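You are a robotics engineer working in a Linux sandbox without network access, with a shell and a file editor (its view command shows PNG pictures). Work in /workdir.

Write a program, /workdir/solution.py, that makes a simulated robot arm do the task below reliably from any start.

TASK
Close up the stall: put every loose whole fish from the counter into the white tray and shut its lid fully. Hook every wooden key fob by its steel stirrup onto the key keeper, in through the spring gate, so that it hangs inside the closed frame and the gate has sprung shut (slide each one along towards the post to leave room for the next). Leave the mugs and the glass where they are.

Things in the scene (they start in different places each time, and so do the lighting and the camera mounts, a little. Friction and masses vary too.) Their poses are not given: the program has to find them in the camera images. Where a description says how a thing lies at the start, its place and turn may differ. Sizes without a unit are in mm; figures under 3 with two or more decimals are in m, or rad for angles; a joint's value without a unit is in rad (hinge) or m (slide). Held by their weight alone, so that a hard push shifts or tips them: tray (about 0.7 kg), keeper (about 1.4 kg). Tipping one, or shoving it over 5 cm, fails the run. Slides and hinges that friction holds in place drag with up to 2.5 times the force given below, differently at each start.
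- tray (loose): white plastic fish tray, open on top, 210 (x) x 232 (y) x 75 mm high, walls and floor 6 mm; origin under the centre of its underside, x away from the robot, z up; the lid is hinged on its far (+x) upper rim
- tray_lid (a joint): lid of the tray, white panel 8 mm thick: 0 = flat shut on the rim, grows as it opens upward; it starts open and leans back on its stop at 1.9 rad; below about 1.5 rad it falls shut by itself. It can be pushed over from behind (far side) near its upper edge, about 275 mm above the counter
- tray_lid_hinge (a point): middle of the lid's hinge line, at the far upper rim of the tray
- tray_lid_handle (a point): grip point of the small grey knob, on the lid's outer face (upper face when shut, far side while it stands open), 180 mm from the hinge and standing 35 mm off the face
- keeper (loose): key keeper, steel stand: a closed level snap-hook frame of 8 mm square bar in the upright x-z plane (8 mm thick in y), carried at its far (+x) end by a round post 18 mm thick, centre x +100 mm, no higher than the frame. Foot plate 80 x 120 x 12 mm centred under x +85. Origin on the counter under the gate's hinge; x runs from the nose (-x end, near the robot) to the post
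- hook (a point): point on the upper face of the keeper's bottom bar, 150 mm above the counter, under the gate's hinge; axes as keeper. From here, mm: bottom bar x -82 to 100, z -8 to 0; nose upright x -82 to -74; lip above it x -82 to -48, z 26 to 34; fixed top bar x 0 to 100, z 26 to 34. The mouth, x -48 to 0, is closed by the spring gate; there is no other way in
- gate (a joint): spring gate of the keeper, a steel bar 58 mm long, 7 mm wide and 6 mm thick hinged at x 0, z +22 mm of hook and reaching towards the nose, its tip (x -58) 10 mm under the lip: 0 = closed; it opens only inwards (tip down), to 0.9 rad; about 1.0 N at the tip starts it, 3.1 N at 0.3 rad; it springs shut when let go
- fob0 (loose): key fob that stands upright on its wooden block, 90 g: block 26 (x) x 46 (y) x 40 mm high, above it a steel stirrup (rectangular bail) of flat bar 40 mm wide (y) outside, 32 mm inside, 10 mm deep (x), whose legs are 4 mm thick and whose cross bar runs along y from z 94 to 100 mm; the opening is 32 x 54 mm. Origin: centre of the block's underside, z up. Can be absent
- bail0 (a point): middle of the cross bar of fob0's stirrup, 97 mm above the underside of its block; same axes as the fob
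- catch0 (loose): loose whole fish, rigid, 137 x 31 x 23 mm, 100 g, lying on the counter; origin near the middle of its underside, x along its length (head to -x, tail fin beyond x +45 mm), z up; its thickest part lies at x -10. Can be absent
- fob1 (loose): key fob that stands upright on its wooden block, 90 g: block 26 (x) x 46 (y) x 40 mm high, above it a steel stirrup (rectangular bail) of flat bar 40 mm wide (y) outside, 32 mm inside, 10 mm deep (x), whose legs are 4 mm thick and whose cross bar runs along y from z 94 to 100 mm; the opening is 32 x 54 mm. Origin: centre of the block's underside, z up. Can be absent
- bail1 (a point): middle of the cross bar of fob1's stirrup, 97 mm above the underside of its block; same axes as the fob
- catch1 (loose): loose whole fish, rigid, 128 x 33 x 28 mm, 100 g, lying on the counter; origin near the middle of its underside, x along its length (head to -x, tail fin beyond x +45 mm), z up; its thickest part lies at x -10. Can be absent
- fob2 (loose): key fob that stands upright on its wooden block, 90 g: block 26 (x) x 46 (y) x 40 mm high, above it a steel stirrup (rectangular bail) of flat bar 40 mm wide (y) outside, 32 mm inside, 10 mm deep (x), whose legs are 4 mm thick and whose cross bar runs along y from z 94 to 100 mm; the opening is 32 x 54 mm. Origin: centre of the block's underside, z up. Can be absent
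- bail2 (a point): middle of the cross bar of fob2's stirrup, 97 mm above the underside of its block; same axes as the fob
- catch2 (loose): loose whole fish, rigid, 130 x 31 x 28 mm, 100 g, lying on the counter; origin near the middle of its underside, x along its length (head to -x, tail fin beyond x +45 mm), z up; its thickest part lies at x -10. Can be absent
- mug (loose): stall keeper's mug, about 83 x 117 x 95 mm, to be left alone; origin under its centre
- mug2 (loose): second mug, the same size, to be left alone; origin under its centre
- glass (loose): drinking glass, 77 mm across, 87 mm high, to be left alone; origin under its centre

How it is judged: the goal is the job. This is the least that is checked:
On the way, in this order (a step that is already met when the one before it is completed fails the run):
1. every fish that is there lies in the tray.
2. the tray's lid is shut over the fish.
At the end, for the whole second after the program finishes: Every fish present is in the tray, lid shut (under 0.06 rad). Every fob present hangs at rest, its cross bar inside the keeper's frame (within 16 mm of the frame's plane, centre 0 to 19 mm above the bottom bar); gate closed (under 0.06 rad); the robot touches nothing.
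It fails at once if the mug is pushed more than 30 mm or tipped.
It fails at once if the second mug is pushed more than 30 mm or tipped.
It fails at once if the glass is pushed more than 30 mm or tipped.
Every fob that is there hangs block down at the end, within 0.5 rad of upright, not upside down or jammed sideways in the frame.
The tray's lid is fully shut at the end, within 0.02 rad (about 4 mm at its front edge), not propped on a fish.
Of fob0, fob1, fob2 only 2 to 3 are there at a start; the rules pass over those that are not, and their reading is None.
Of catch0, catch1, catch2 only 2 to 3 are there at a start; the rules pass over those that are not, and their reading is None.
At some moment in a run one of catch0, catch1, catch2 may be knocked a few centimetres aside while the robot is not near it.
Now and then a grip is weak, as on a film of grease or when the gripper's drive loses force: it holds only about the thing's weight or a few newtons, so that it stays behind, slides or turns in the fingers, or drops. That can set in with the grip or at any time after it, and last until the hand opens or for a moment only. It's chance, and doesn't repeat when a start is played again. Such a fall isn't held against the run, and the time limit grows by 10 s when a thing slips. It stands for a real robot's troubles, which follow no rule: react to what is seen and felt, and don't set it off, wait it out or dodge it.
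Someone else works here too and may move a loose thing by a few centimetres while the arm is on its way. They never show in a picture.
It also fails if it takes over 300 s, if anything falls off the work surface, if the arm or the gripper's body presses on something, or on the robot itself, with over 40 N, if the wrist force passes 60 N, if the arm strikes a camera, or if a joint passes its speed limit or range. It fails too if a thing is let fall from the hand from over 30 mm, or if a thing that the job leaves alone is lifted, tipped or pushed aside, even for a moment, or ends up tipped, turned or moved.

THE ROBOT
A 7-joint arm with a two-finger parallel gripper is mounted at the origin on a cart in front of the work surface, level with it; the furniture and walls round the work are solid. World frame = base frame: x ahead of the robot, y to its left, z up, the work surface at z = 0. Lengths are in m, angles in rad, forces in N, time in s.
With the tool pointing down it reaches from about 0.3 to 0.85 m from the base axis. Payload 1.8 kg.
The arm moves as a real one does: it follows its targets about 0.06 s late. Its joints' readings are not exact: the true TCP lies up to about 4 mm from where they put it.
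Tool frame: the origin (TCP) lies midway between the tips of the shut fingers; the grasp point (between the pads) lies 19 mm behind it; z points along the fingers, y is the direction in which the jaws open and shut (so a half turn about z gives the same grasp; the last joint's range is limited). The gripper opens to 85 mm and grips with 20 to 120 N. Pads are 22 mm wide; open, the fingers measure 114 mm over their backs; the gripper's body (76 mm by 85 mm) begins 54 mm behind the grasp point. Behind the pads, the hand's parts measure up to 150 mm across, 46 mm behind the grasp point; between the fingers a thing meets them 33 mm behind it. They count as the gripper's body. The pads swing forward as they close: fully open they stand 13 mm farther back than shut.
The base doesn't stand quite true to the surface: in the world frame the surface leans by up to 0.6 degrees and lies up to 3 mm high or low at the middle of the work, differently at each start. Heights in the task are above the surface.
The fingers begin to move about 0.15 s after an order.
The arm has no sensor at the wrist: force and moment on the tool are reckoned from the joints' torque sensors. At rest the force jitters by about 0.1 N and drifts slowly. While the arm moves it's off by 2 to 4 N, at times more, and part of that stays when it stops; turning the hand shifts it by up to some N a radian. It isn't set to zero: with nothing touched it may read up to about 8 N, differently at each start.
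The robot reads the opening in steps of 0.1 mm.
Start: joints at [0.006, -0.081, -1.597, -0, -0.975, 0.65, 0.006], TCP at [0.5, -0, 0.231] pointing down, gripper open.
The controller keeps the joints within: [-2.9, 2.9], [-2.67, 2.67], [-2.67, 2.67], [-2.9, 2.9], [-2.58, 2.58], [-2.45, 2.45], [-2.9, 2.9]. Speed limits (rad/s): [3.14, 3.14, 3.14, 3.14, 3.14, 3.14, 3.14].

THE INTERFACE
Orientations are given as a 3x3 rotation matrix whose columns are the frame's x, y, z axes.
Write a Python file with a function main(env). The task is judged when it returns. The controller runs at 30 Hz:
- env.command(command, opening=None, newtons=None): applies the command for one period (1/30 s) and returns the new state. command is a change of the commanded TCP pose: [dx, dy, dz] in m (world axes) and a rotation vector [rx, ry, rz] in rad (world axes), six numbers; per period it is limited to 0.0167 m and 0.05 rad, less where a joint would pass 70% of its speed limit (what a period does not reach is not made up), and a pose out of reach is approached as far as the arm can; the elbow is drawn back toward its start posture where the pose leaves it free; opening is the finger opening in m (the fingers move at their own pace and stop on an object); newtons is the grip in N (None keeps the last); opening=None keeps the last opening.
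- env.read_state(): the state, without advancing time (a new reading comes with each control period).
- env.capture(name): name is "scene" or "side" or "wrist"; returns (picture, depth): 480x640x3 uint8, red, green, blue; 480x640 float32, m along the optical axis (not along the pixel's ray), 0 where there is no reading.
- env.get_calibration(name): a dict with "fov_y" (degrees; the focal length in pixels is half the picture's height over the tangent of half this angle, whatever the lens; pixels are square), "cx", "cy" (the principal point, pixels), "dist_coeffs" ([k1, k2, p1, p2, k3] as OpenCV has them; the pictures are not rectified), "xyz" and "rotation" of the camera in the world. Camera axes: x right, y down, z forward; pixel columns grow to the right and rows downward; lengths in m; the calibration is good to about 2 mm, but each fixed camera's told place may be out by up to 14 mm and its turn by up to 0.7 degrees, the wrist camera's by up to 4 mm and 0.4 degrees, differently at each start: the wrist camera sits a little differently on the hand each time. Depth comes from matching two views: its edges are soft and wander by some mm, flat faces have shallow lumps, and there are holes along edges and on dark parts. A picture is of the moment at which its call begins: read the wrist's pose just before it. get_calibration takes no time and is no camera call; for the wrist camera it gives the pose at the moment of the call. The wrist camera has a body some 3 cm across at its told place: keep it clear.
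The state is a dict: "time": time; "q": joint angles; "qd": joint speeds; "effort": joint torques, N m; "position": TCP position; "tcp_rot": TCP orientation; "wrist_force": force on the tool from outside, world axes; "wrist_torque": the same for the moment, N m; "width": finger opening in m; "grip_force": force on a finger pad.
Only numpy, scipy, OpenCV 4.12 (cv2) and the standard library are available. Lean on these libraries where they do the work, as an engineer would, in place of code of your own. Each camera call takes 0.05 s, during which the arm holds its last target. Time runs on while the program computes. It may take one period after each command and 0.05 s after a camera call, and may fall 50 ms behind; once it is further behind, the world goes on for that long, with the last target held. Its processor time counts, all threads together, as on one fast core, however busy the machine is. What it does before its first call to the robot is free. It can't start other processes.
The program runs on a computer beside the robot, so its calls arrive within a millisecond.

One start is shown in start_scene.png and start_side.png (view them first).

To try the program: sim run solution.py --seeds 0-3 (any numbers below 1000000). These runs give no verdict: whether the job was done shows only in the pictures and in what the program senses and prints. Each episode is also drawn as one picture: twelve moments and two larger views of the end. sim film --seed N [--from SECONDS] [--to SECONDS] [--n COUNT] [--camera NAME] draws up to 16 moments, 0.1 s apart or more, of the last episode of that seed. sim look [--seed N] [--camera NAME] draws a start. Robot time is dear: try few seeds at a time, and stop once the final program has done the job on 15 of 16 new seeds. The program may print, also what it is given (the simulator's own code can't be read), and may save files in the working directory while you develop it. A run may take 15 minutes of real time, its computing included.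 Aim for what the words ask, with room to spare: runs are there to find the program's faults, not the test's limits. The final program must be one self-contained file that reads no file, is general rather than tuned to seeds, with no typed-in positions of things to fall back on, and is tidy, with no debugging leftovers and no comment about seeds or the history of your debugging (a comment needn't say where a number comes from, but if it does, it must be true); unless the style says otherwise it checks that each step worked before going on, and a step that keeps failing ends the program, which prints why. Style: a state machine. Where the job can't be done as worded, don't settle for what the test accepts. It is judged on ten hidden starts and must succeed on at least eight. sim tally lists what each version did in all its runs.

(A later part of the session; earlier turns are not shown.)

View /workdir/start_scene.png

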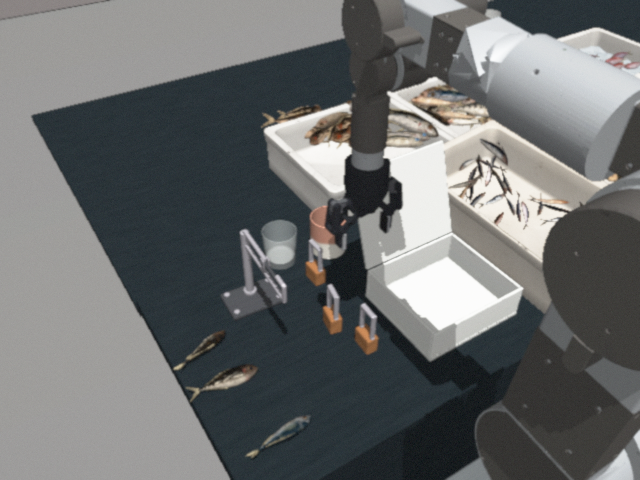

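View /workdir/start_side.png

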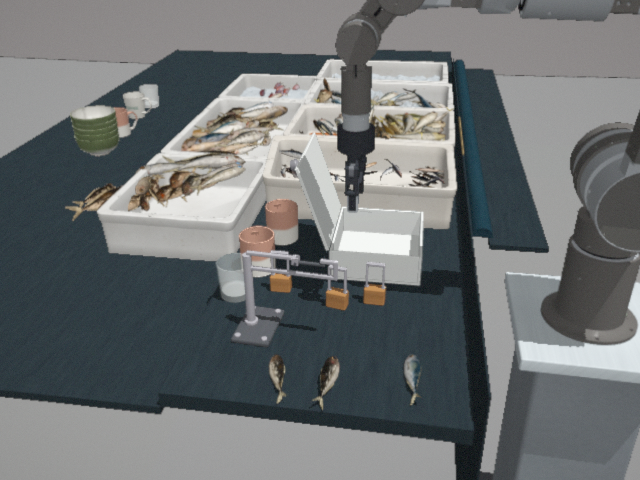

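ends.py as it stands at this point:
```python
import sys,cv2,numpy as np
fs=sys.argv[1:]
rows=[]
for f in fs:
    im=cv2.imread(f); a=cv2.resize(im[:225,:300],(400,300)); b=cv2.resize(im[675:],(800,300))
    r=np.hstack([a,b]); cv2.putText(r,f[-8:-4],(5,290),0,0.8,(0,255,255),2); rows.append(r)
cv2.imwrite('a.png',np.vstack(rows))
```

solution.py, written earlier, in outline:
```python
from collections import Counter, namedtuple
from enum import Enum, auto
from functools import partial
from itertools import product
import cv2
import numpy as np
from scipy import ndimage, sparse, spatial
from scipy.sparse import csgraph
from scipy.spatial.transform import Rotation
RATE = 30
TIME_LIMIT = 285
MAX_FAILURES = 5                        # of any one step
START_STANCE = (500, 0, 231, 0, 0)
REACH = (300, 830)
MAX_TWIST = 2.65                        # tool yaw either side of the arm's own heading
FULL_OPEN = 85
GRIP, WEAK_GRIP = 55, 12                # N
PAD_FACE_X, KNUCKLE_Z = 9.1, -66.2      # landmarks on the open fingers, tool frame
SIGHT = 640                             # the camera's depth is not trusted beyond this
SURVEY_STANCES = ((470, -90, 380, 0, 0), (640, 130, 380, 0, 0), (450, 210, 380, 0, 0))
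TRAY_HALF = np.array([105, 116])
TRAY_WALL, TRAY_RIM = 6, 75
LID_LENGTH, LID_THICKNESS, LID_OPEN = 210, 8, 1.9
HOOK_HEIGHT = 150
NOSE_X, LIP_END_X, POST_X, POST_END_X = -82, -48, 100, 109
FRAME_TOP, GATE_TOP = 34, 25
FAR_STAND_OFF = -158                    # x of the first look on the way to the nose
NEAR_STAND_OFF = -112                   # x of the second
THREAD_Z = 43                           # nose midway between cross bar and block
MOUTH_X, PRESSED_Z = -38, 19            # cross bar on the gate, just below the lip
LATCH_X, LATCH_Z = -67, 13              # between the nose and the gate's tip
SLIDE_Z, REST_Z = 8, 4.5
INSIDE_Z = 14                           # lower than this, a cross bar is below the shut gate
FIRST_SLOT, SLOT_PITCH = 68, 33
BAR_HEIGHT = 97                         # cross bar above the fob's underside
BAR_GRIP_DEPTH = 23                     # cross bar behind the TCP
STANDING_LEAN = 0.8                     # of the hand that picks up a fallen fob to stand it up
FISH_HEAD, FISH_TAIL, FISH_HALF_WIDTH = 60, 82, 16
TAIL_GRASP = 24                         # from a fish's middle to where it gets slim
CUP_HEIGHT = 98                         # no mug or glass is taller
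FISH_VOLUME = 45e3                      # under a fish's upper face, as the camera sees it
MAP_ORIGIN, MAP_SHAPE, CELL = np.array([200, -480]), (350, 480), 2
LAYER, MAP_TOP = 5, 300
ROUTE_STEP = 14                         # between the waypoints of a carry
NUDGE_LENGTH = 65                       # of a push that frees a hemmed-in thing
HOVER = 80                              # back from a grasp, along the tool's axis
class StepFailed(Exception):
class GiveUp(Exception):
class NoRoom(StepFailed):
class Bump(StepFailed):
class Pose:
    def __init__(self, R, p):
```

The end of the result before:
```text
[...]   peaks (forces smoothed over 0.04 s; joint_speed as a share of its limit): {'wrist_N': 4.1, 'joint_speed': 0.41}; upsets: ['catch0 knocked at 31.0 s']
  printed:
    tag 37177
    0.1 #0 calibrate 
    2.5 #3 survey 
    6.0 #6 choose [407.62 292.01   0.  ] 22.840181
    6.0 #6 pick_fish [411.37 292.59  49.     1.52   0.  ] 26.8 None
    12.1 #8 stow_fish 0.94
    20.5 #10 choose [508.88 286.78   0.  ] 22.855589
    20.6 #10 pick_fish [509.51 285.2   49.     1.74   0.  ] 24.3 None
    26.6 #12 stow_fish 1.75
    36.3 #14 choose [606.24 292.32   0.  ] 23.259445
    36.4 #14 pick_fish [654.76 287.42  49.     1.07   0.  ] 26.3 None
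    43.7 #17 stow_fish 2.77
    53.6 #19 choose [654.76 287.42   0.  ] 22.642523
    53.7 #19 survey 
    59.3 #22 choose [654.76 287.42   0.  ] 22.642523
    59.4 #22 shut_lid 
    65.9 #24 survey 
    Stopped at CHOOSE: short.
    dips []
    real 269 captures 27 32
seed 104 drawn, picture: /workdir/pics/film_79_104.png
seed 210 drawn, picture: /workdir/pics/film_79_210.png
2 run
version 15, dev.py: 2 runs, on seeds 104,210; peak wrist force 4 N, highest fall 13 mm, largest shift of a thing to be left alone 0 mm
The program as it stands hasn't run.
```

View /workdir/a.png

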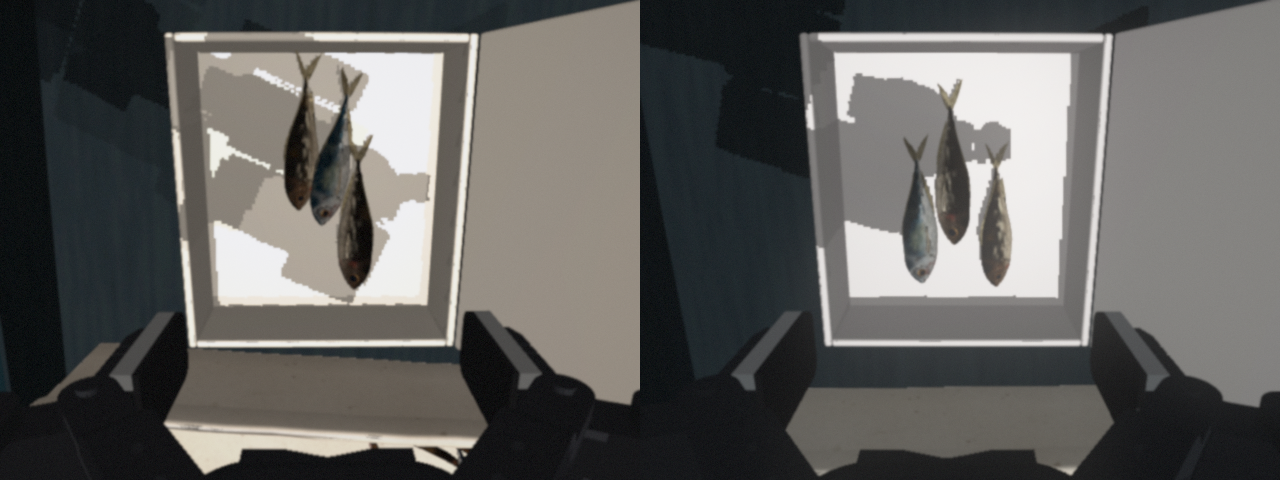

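```bash
cd /workdir && cp solution.py keep/final1.py; sim run solution.py --seeds 300-303 > g1.txt; cat g1.txt; python3 ends.py $(grep -o '/workdir/pics/film[^ ]*png' g1.txt); sim tally | tail -1
```

View /workdir/a.png

```text
seed 300: ran (110.41 s, 3.12 s of it while the program computed)
  peaks (forces smoothed over 0.04 s; joint_speed as a share of its limit): {'wrist_N': 5.76, 'joint_speed': 0.45}; upsets: ['tray was moved 15 mm at 15.1 s']
  printed:
    Done: 2 fish under the shut lid, 2 fobs on the keeper.
seed 301: ran (142.83 s, 4.47 s of it while the program computed)
  peaks (forces smoothed over 0.04 s; joint_speed as a share of its limit): {'wrist_N': 5.41, 'joint_speed': 0.37}; upsets: ['catch0 was moved 23 mm at 23.0 s']
  printed:
    Done: 3 fish under the shut lid, 3 fobs on the keeper.
seed 302: ran (129.76 s, 3.66 s of it while the program computed)
  peaks (forces smoothed over 0.04 s; joint_speed as a share of its limit): {'wrist_N': 5.64, 'joint_speed': 0.45}; upsets: ['tray was moved 35 mm at 16.0 s']
  printed:
    Done: 2 fish under the shut lid, 3 fobs on the keeper.
seed 303: ran (120.67 s, 3.71 s of it while the program computed)
  peaks (forces smoothed over 0.04 s; joint_speed as a share of its limit): {'wrist_N': 4.86, 'joint_speed': 0.64}; upsets: ['catch2 knocked at 58.9 s']
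  printed:
    Done: 3 fish under the shut lid, 2 fobs on the keeper.
seed 300 drawn, picture: /workdir/pics/film_83_300.png
seed 301 drawn, picture: /workdir/pics/film_83_301.png
seed 302 drawn, picture: /workdir/pics/film_83_302.png
seed 303 drawn, picture: /workdir/pics/film_83_303.png
4 run
version 16, solution.py as it stands: 4 runs, on seeds 300-303; peak wrist force 6 N, highest fall 8 mm, largest shift of a thing to be left alone 0 mm
```

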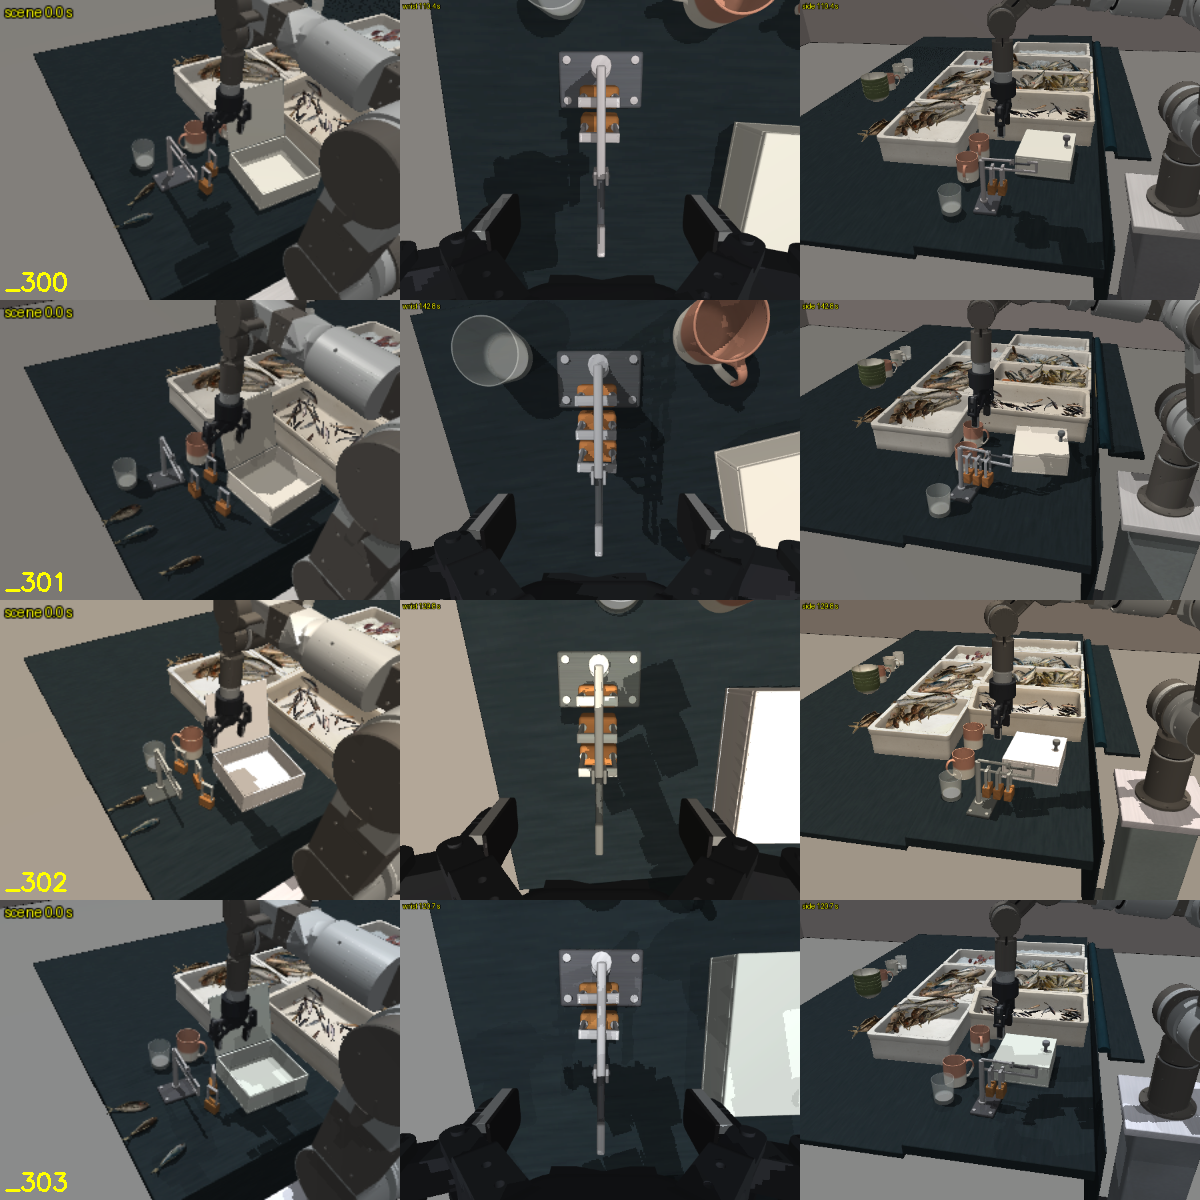

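```bash
cd /workdir && sim run solution.py --seeds 304-307 > g2.txt; cat g2.txt; python3 ends.py $(grep -o '/workdir/pics/film[^ ]*png' g2.txt); sim tally | tail -1
```

View /workdir/a.png

```text
seed 304: ran (107.09 s, 2.96 s of it while the program computed)
  peaks (forces smoothed over 0.04 s; joint_speed as a share of its limit): {'wrist_N': 5.31, 'joint_speed': 0.45}
  printed:
    Done: 2 fish under the shut lid, 2 fobs on the keeper.
seed 305: ran (109.3 s, 3.27 s of it while the program computed)
  peaks (forces smoothed over 0.04 s; joint_speed as a share of its limit): {'wrist_N': 4.82, 'joint_speed': 0.61}; upsets: ['catch0 was moved 32 mm at 7.6 s', 'catch0 knocked at 20.8 s']
  printed:
    Done: 2 fish under the shut lid, 2 fobs on the keeper.
seed 306: ran (127.94 s, 3.99 s of it while the program computed)
  peaks (forces smoothed over 0.04 s; joint_speed as a share of its limit): {'wrist_N': 5.5, 'joint_speed': 0.56}; upsets: ['catch0 was moved 31 mm at 7.6 s']
  printed:
    Done: 2 fish under the shut lid, 3 fobs on the keeper.
seed 307: ran (110.1 s, 3.55 s of it while the program computed)
  peaks (forces smoothed over 0.04 s; joint_speed as a share of its limit): {'wrist_N': 5.65, 'joint_speed': 0.48}
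  printed:
    Done: 2 fish under the shut lid, 2 fobs on the keeper.
seed 304 drawn, picture: /workdir/pics/film_87_304.png
seed 305 drawn, picture: /workdir/pics/film_87_305.png
seed 306 drawn, picture: /workdir/pics/film_87_306.png
seed 307 drawn, picture: /workdir/pics/film_87_307.png
4 run
version 16, solution.py as it stands: 8 runs, on seeds 300-307; peak wrist force 6 N, highest fall 8 mm, largest shift of a thing to be left alone 0 mm
```

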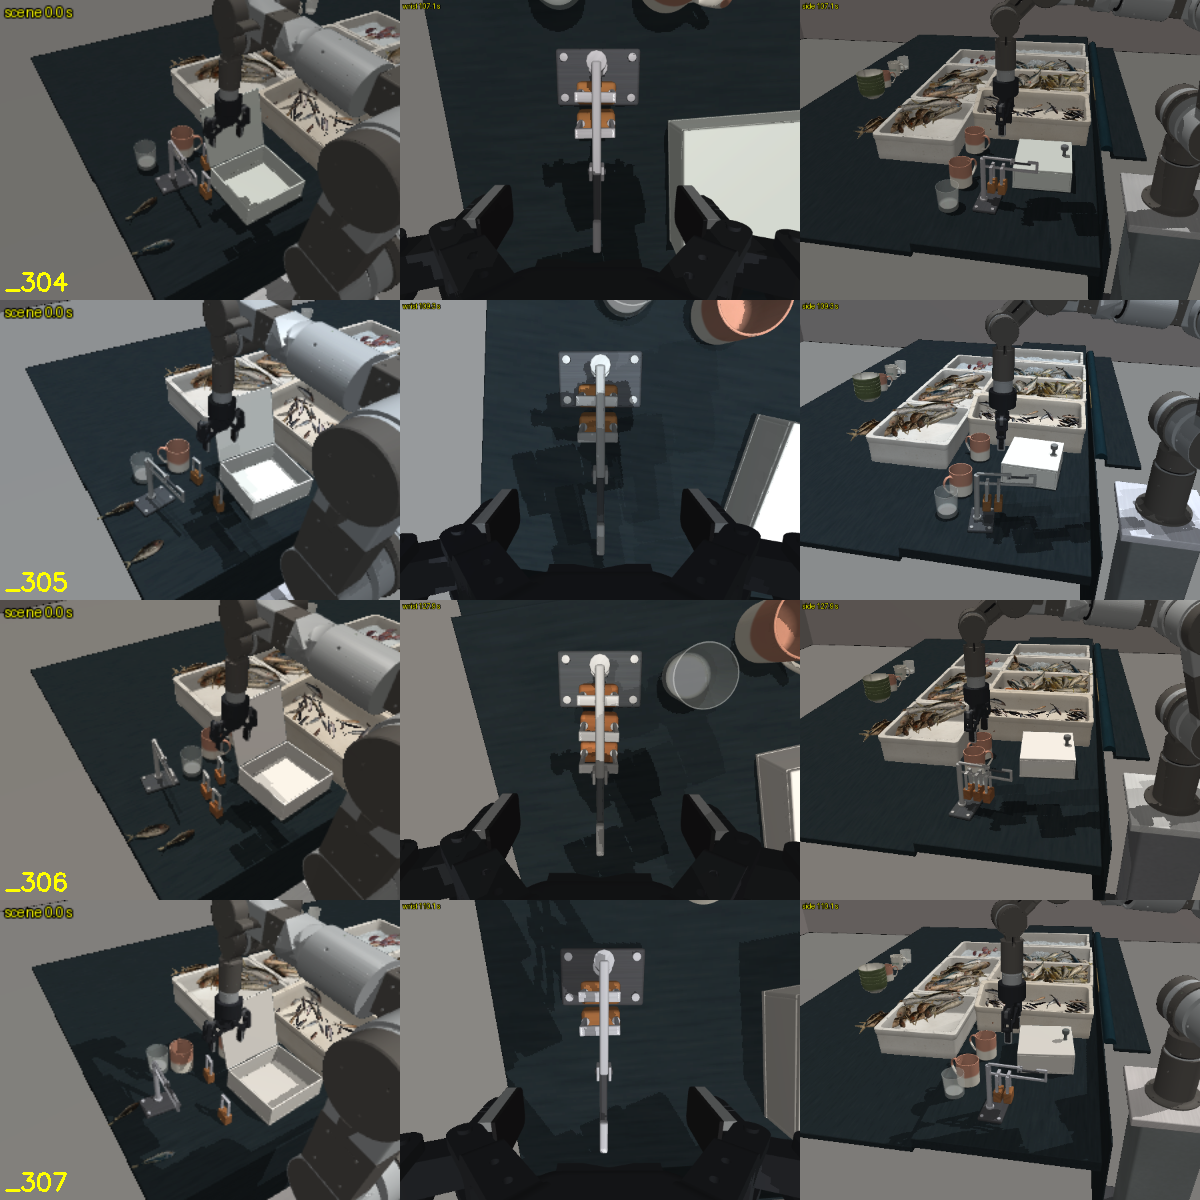

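```bash
cd /workdir && sim run solution.py --seeds 308-311 > g3.txt; cat g3.txt; python3 ends.py $(grep -o '/workdir/pics/film[^ ]*png' g3.txt); sim tally | tail -1
```

View /workdir/a.png

```text
seed 308: ran (129.28 s, 3.98 s of it while the program computed)
  peaks (forces smoothed over 0.04 s; joint_speed as a share of its limit): {'wrist_N': 6.88, 'joint_speed': 0.47}; upsets: ['tray was moved 21 mm at 14.9 s', 'catch1 knocked at 52.3 s']
  printed:
    Done: 2 fish under the shut lid, 3 fobs on the keeper.
seed 309: ran (124.83 s, 4.47 s of it while the program computed)
  peaks (forces smoothed over 0.04 s; joint_speed as a share of its limit): {'wrist_N': 4.09, 'joint_speed': 0.43}; upsets: ['catch0 knocked at 41.2 s']
  printed:
    Done: 3 fish under the shut lid, 2 fobs on the keeper.
seed 310: ran (128.95 s, 3.53 s of it while the program computed)
  peaks (forces smoothed over 0.04 s; joint_speed as a share of its limit): {'wrist_N': 6.2, 'joint_speed': 0.59}
  printed:
    Done: 2 fish under the shut lid, 3 fobs on the keeper.
seed 311: ran (128.42 s, 4.48 s of it while the program computed)
  peaks (forces smoothed over 0.04 s; joint_speed as a share of its limit): {'wrist_N': 5.13, 'joint_speed': 0.59}; upsets: ['catch1 knocked at 37.4 s']
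  printed:
    Done: 3 fish under the shut lid, 2 fobs on the keeper.
seed 308 drawn, picture: /workdir/pics/film_91_308.png
seed 309 drawn, picture: /workdir/pics/film_91_309.png
seed 310 drawn, picture: /workdir/pics/film_91_310.png
seed 311 drawn, picture: /workdir/pics/film_91_311.png
4 run
version 16, solution.py as it stands: 12 runs, on seeds 300-311; peak wrist force 7 N, highest fall 8 mm, largest shift of a thing to be left alone 0 mm
```

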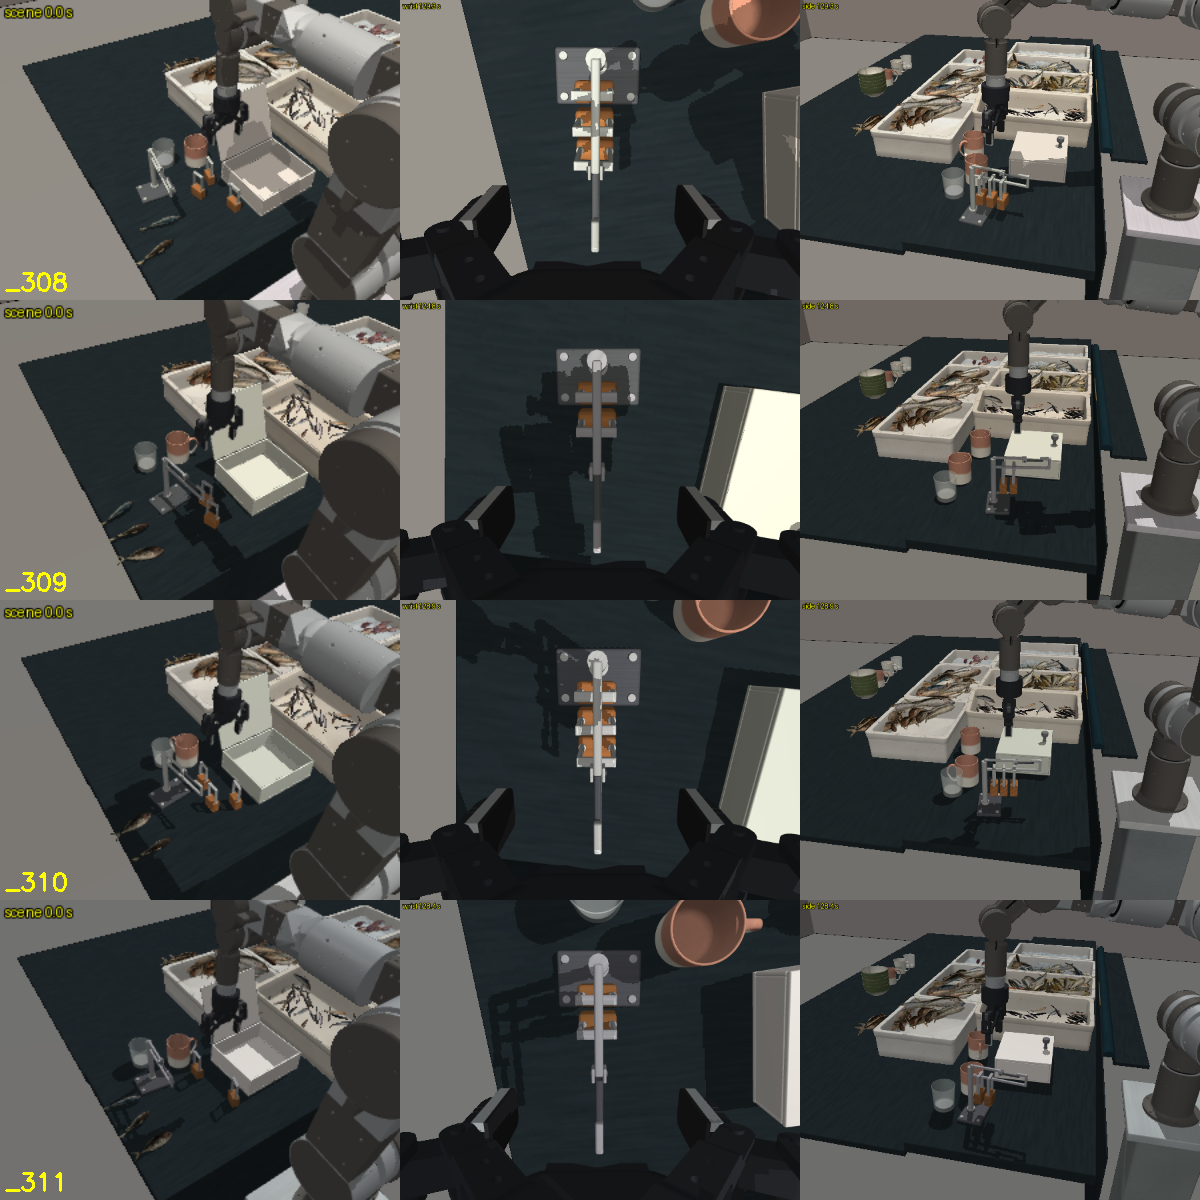

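```bash
cd /workdir && sim run solution.py --seeds 312-315 > g4.txt; cat g4.txt; python3 ends.py $(grep -o '/workdir/pics/film[^ ]*png' g4.txt); sim tally; cmp solution.py keep/final1.py && echo same; grep -n -i "seed\|debug\|open(\|pickle" solution.py
```

View /workdir/a.png

```text
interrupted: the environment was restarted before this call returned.
```

```text
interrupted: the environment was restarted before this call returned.
```

Call bash:
```json
{"restart": true}
```

```bash
cd /workdir && cmp solution.py keep/final1.py && echo same; python3 -c "import solution" && echo imports; grep -n -i "seed\|debug\|open(\|pickle" solution.py; cat g4.txt; ls -t pics | head -5; timeout 30 sim tally | tail -8; pgrep -af "sim run"
```

```text
same
imports
seed 312: ran (107.29 s, 3.01 s of it while the program computed)
  peaks (forces smoothed over 0.04 s; joint_speed as a share of its limit): {'wrist_N': 5.88, 'joint_speed': 0.43}; upsets: ['catch0 was moved 31 mm at 8.0 s', 'catch0 knocked at 22.1 s']
  printed:
    Done: 2 fish under the shut lid, 2 fobs on the keeper.
seed 313: ran (123.22 s, 3.86 s of it while the program computed)
  peaks (forces smoothed over 0.04 s; joint_speed as a share of its limit): {'wrist_N': 5.59, 'joint_speed': 0.62}; upsets: ['catch0 was moved 16 mm at 7.6 s', 'catch2 knocked at 56.4 s']
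  printed:
    Done: 3 fish under the shut lid, 2 fobs on the keeper.
seed 314: ran (144.79 s, 5.34 s of it while the program computed)
  peaks (forces smoothed over 0.04 s; joint_speed as a share of its limit): {'wrist_N': 6.05, 'joint_speed': 0.47}; upsets: ['catch0 was moved 18 mm at 7.9 s', 'catch1 knocked at 38.8 s']
  printed:
    Done: 3 fish under the shut lid, 3 fobs on the keeper.
film_91_311.png
film_91_310.png
film_91_309.png
film_91_308.png
film_87_307.png
version 9, dev.py: 4 runs, on seeds 1,3-4,12; peak wrist force 16 N, highest fall 689 mm, largest shift of a thing to be left alone 0 mm
version 10, solution.py: 12 runs, on seeds 100-111; peak wrist force 40 N, highest fall 20 mm, largest shift of a thing to be left alone 191 mm
version 11, dev.py: 3 runs, on seeds 109-110,214; peak wrist force 40 N, highest fall 14 mm, largest shift of a thing to be left alone 0 mm
version 12, dev.py: 22 runs, on seeds 109-110,200-219; peak wrist force 6 N, highest fall 12 mm, largest shift of a thing to be left alone 0 mm
version 13, solution.py: 4 runs, on seeds 205,210,214,218; peak wrist force 6 N, highest fall 14 mm, largest shift of a thing to be left alone 0 mm
version 14, dev.py: 2 runs, on seeds 210,214; peak wrist force 12 N, highest fall 4 mm, largest shift of a thing to be left alone 0 mm
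version 15, dev.py: 2 runs, on seeds 104,210; peak wrist force 4 N, highest fall 13 mm, largest shift of a thing to be left alone 0 mm
version 16, solution.py as it stands: 16 runs, on seeds 300-315; peak wrist force 7 N, highest fall 8 mm, largest shift of a thing to be left alone 0 mm
```

```bash
cd /workdir && for p in "312 107" "313 123" "314 144.5"; do set -- $p; timeout 50 sim film --seed $1 --from 0 --to $2 --n 4 --camera side; done 2>&1 | tee g5.txt; timeout 50 sim film --seed 315 --n 4 --camera side 2>&1 | tee -a g5.txt; python3 - <<'E'
import re,cv2,numpy as np
fs=re.findall(r'/workdir/\S+png',open('g5.txt').read())
ims=[cv2.imread(f) for f in fs]
print(fs,[i.shape for i in ims])
cv2.imwrite('b.png',np.vstack([cv2.resize(i,(1200,i.shape[0]*1200//i.shape[1])) for i in ims]) if ims else np.zeros((20,20,3),'u1'))
E
```

View /workdir/b.png

```text
picture: /workdir/pics/part_8_312.png
picture: /workdir/pics/part_9_313.png
picture: /workdir/pics/part_10_314.png
picture: /workdir/pics/part_11_315.png
['/workdir/pics/part_8_312.png', '/workdir/pics/part_9_313.png', '/workdir/pics/part_10_314.png', '/workdir/pics/part_11_315.png'] [(900, 1200, 3), (900, 1200, 3), (900, 1200, 3), (900, 1200, 3)]
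```

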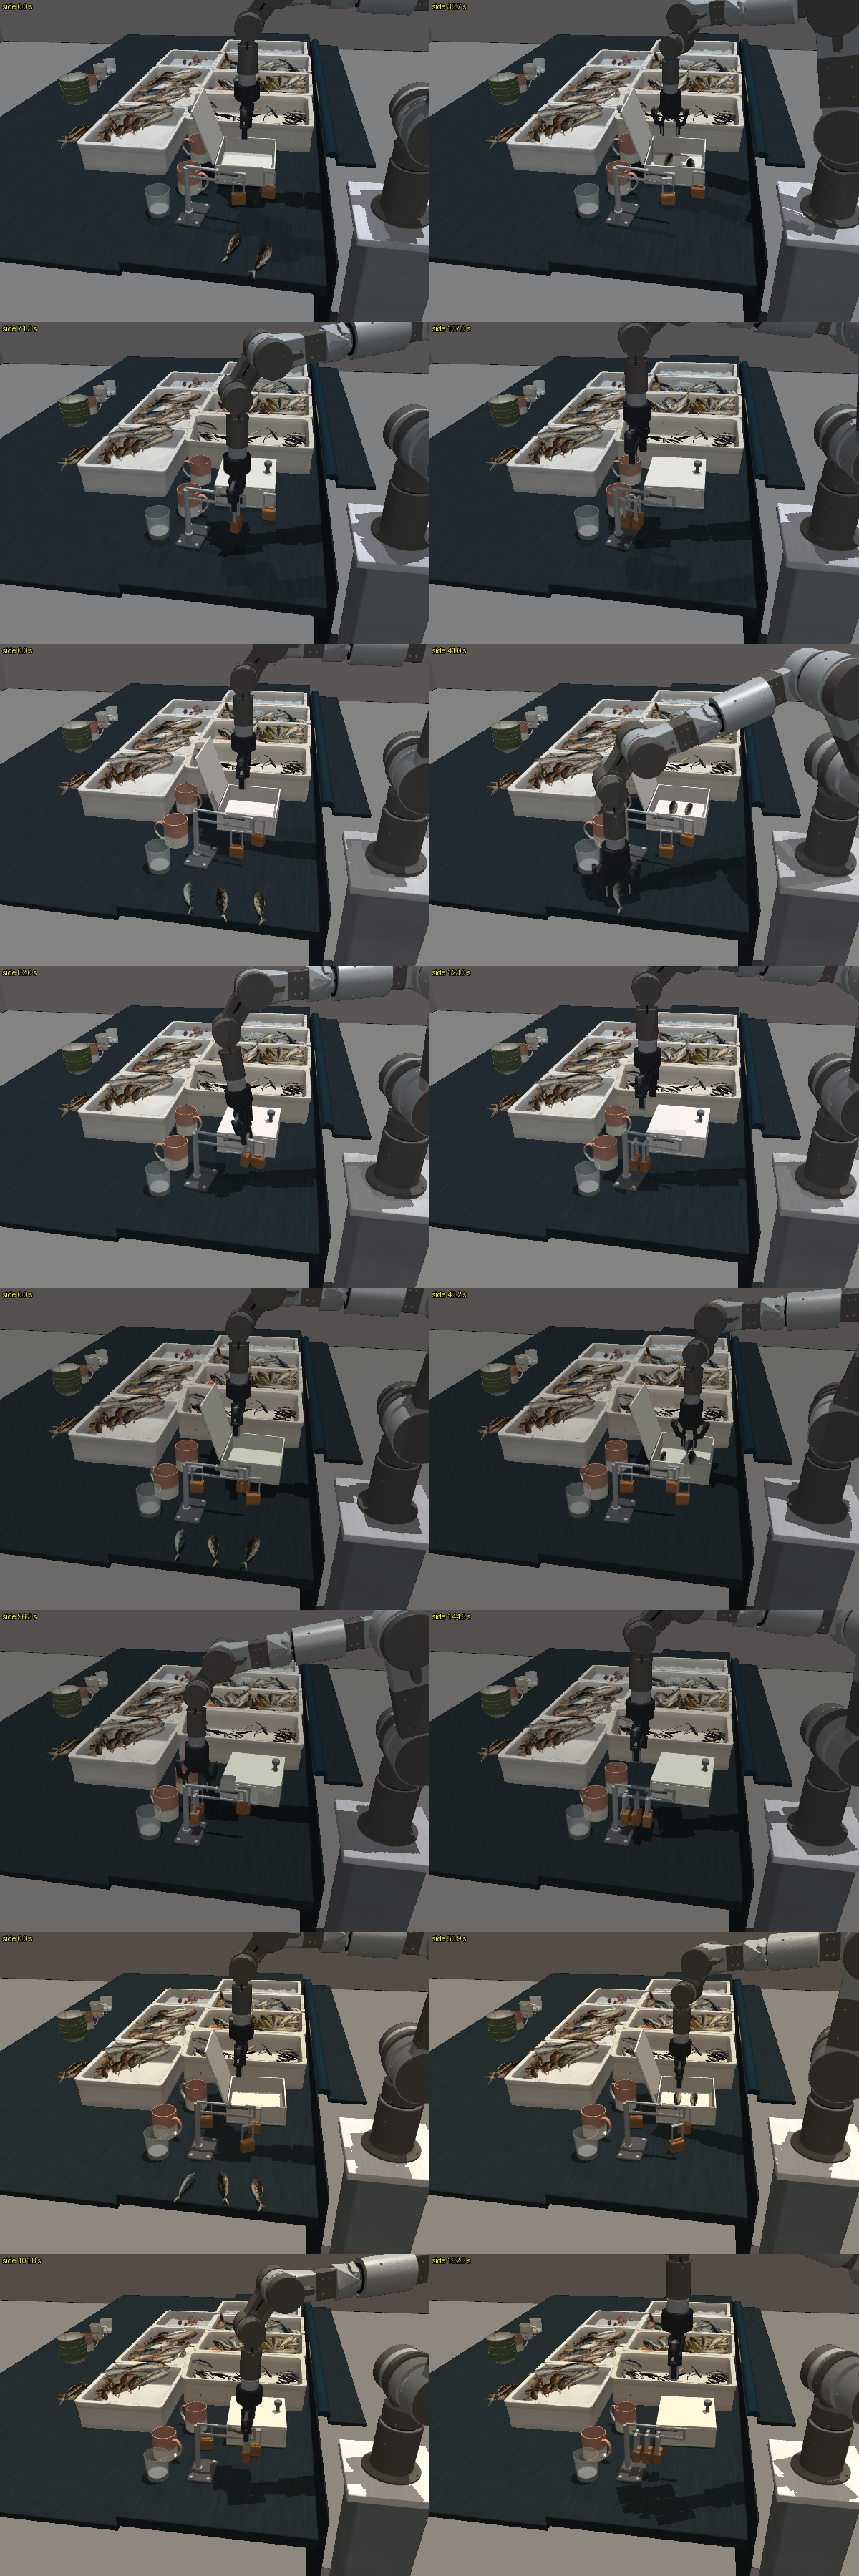

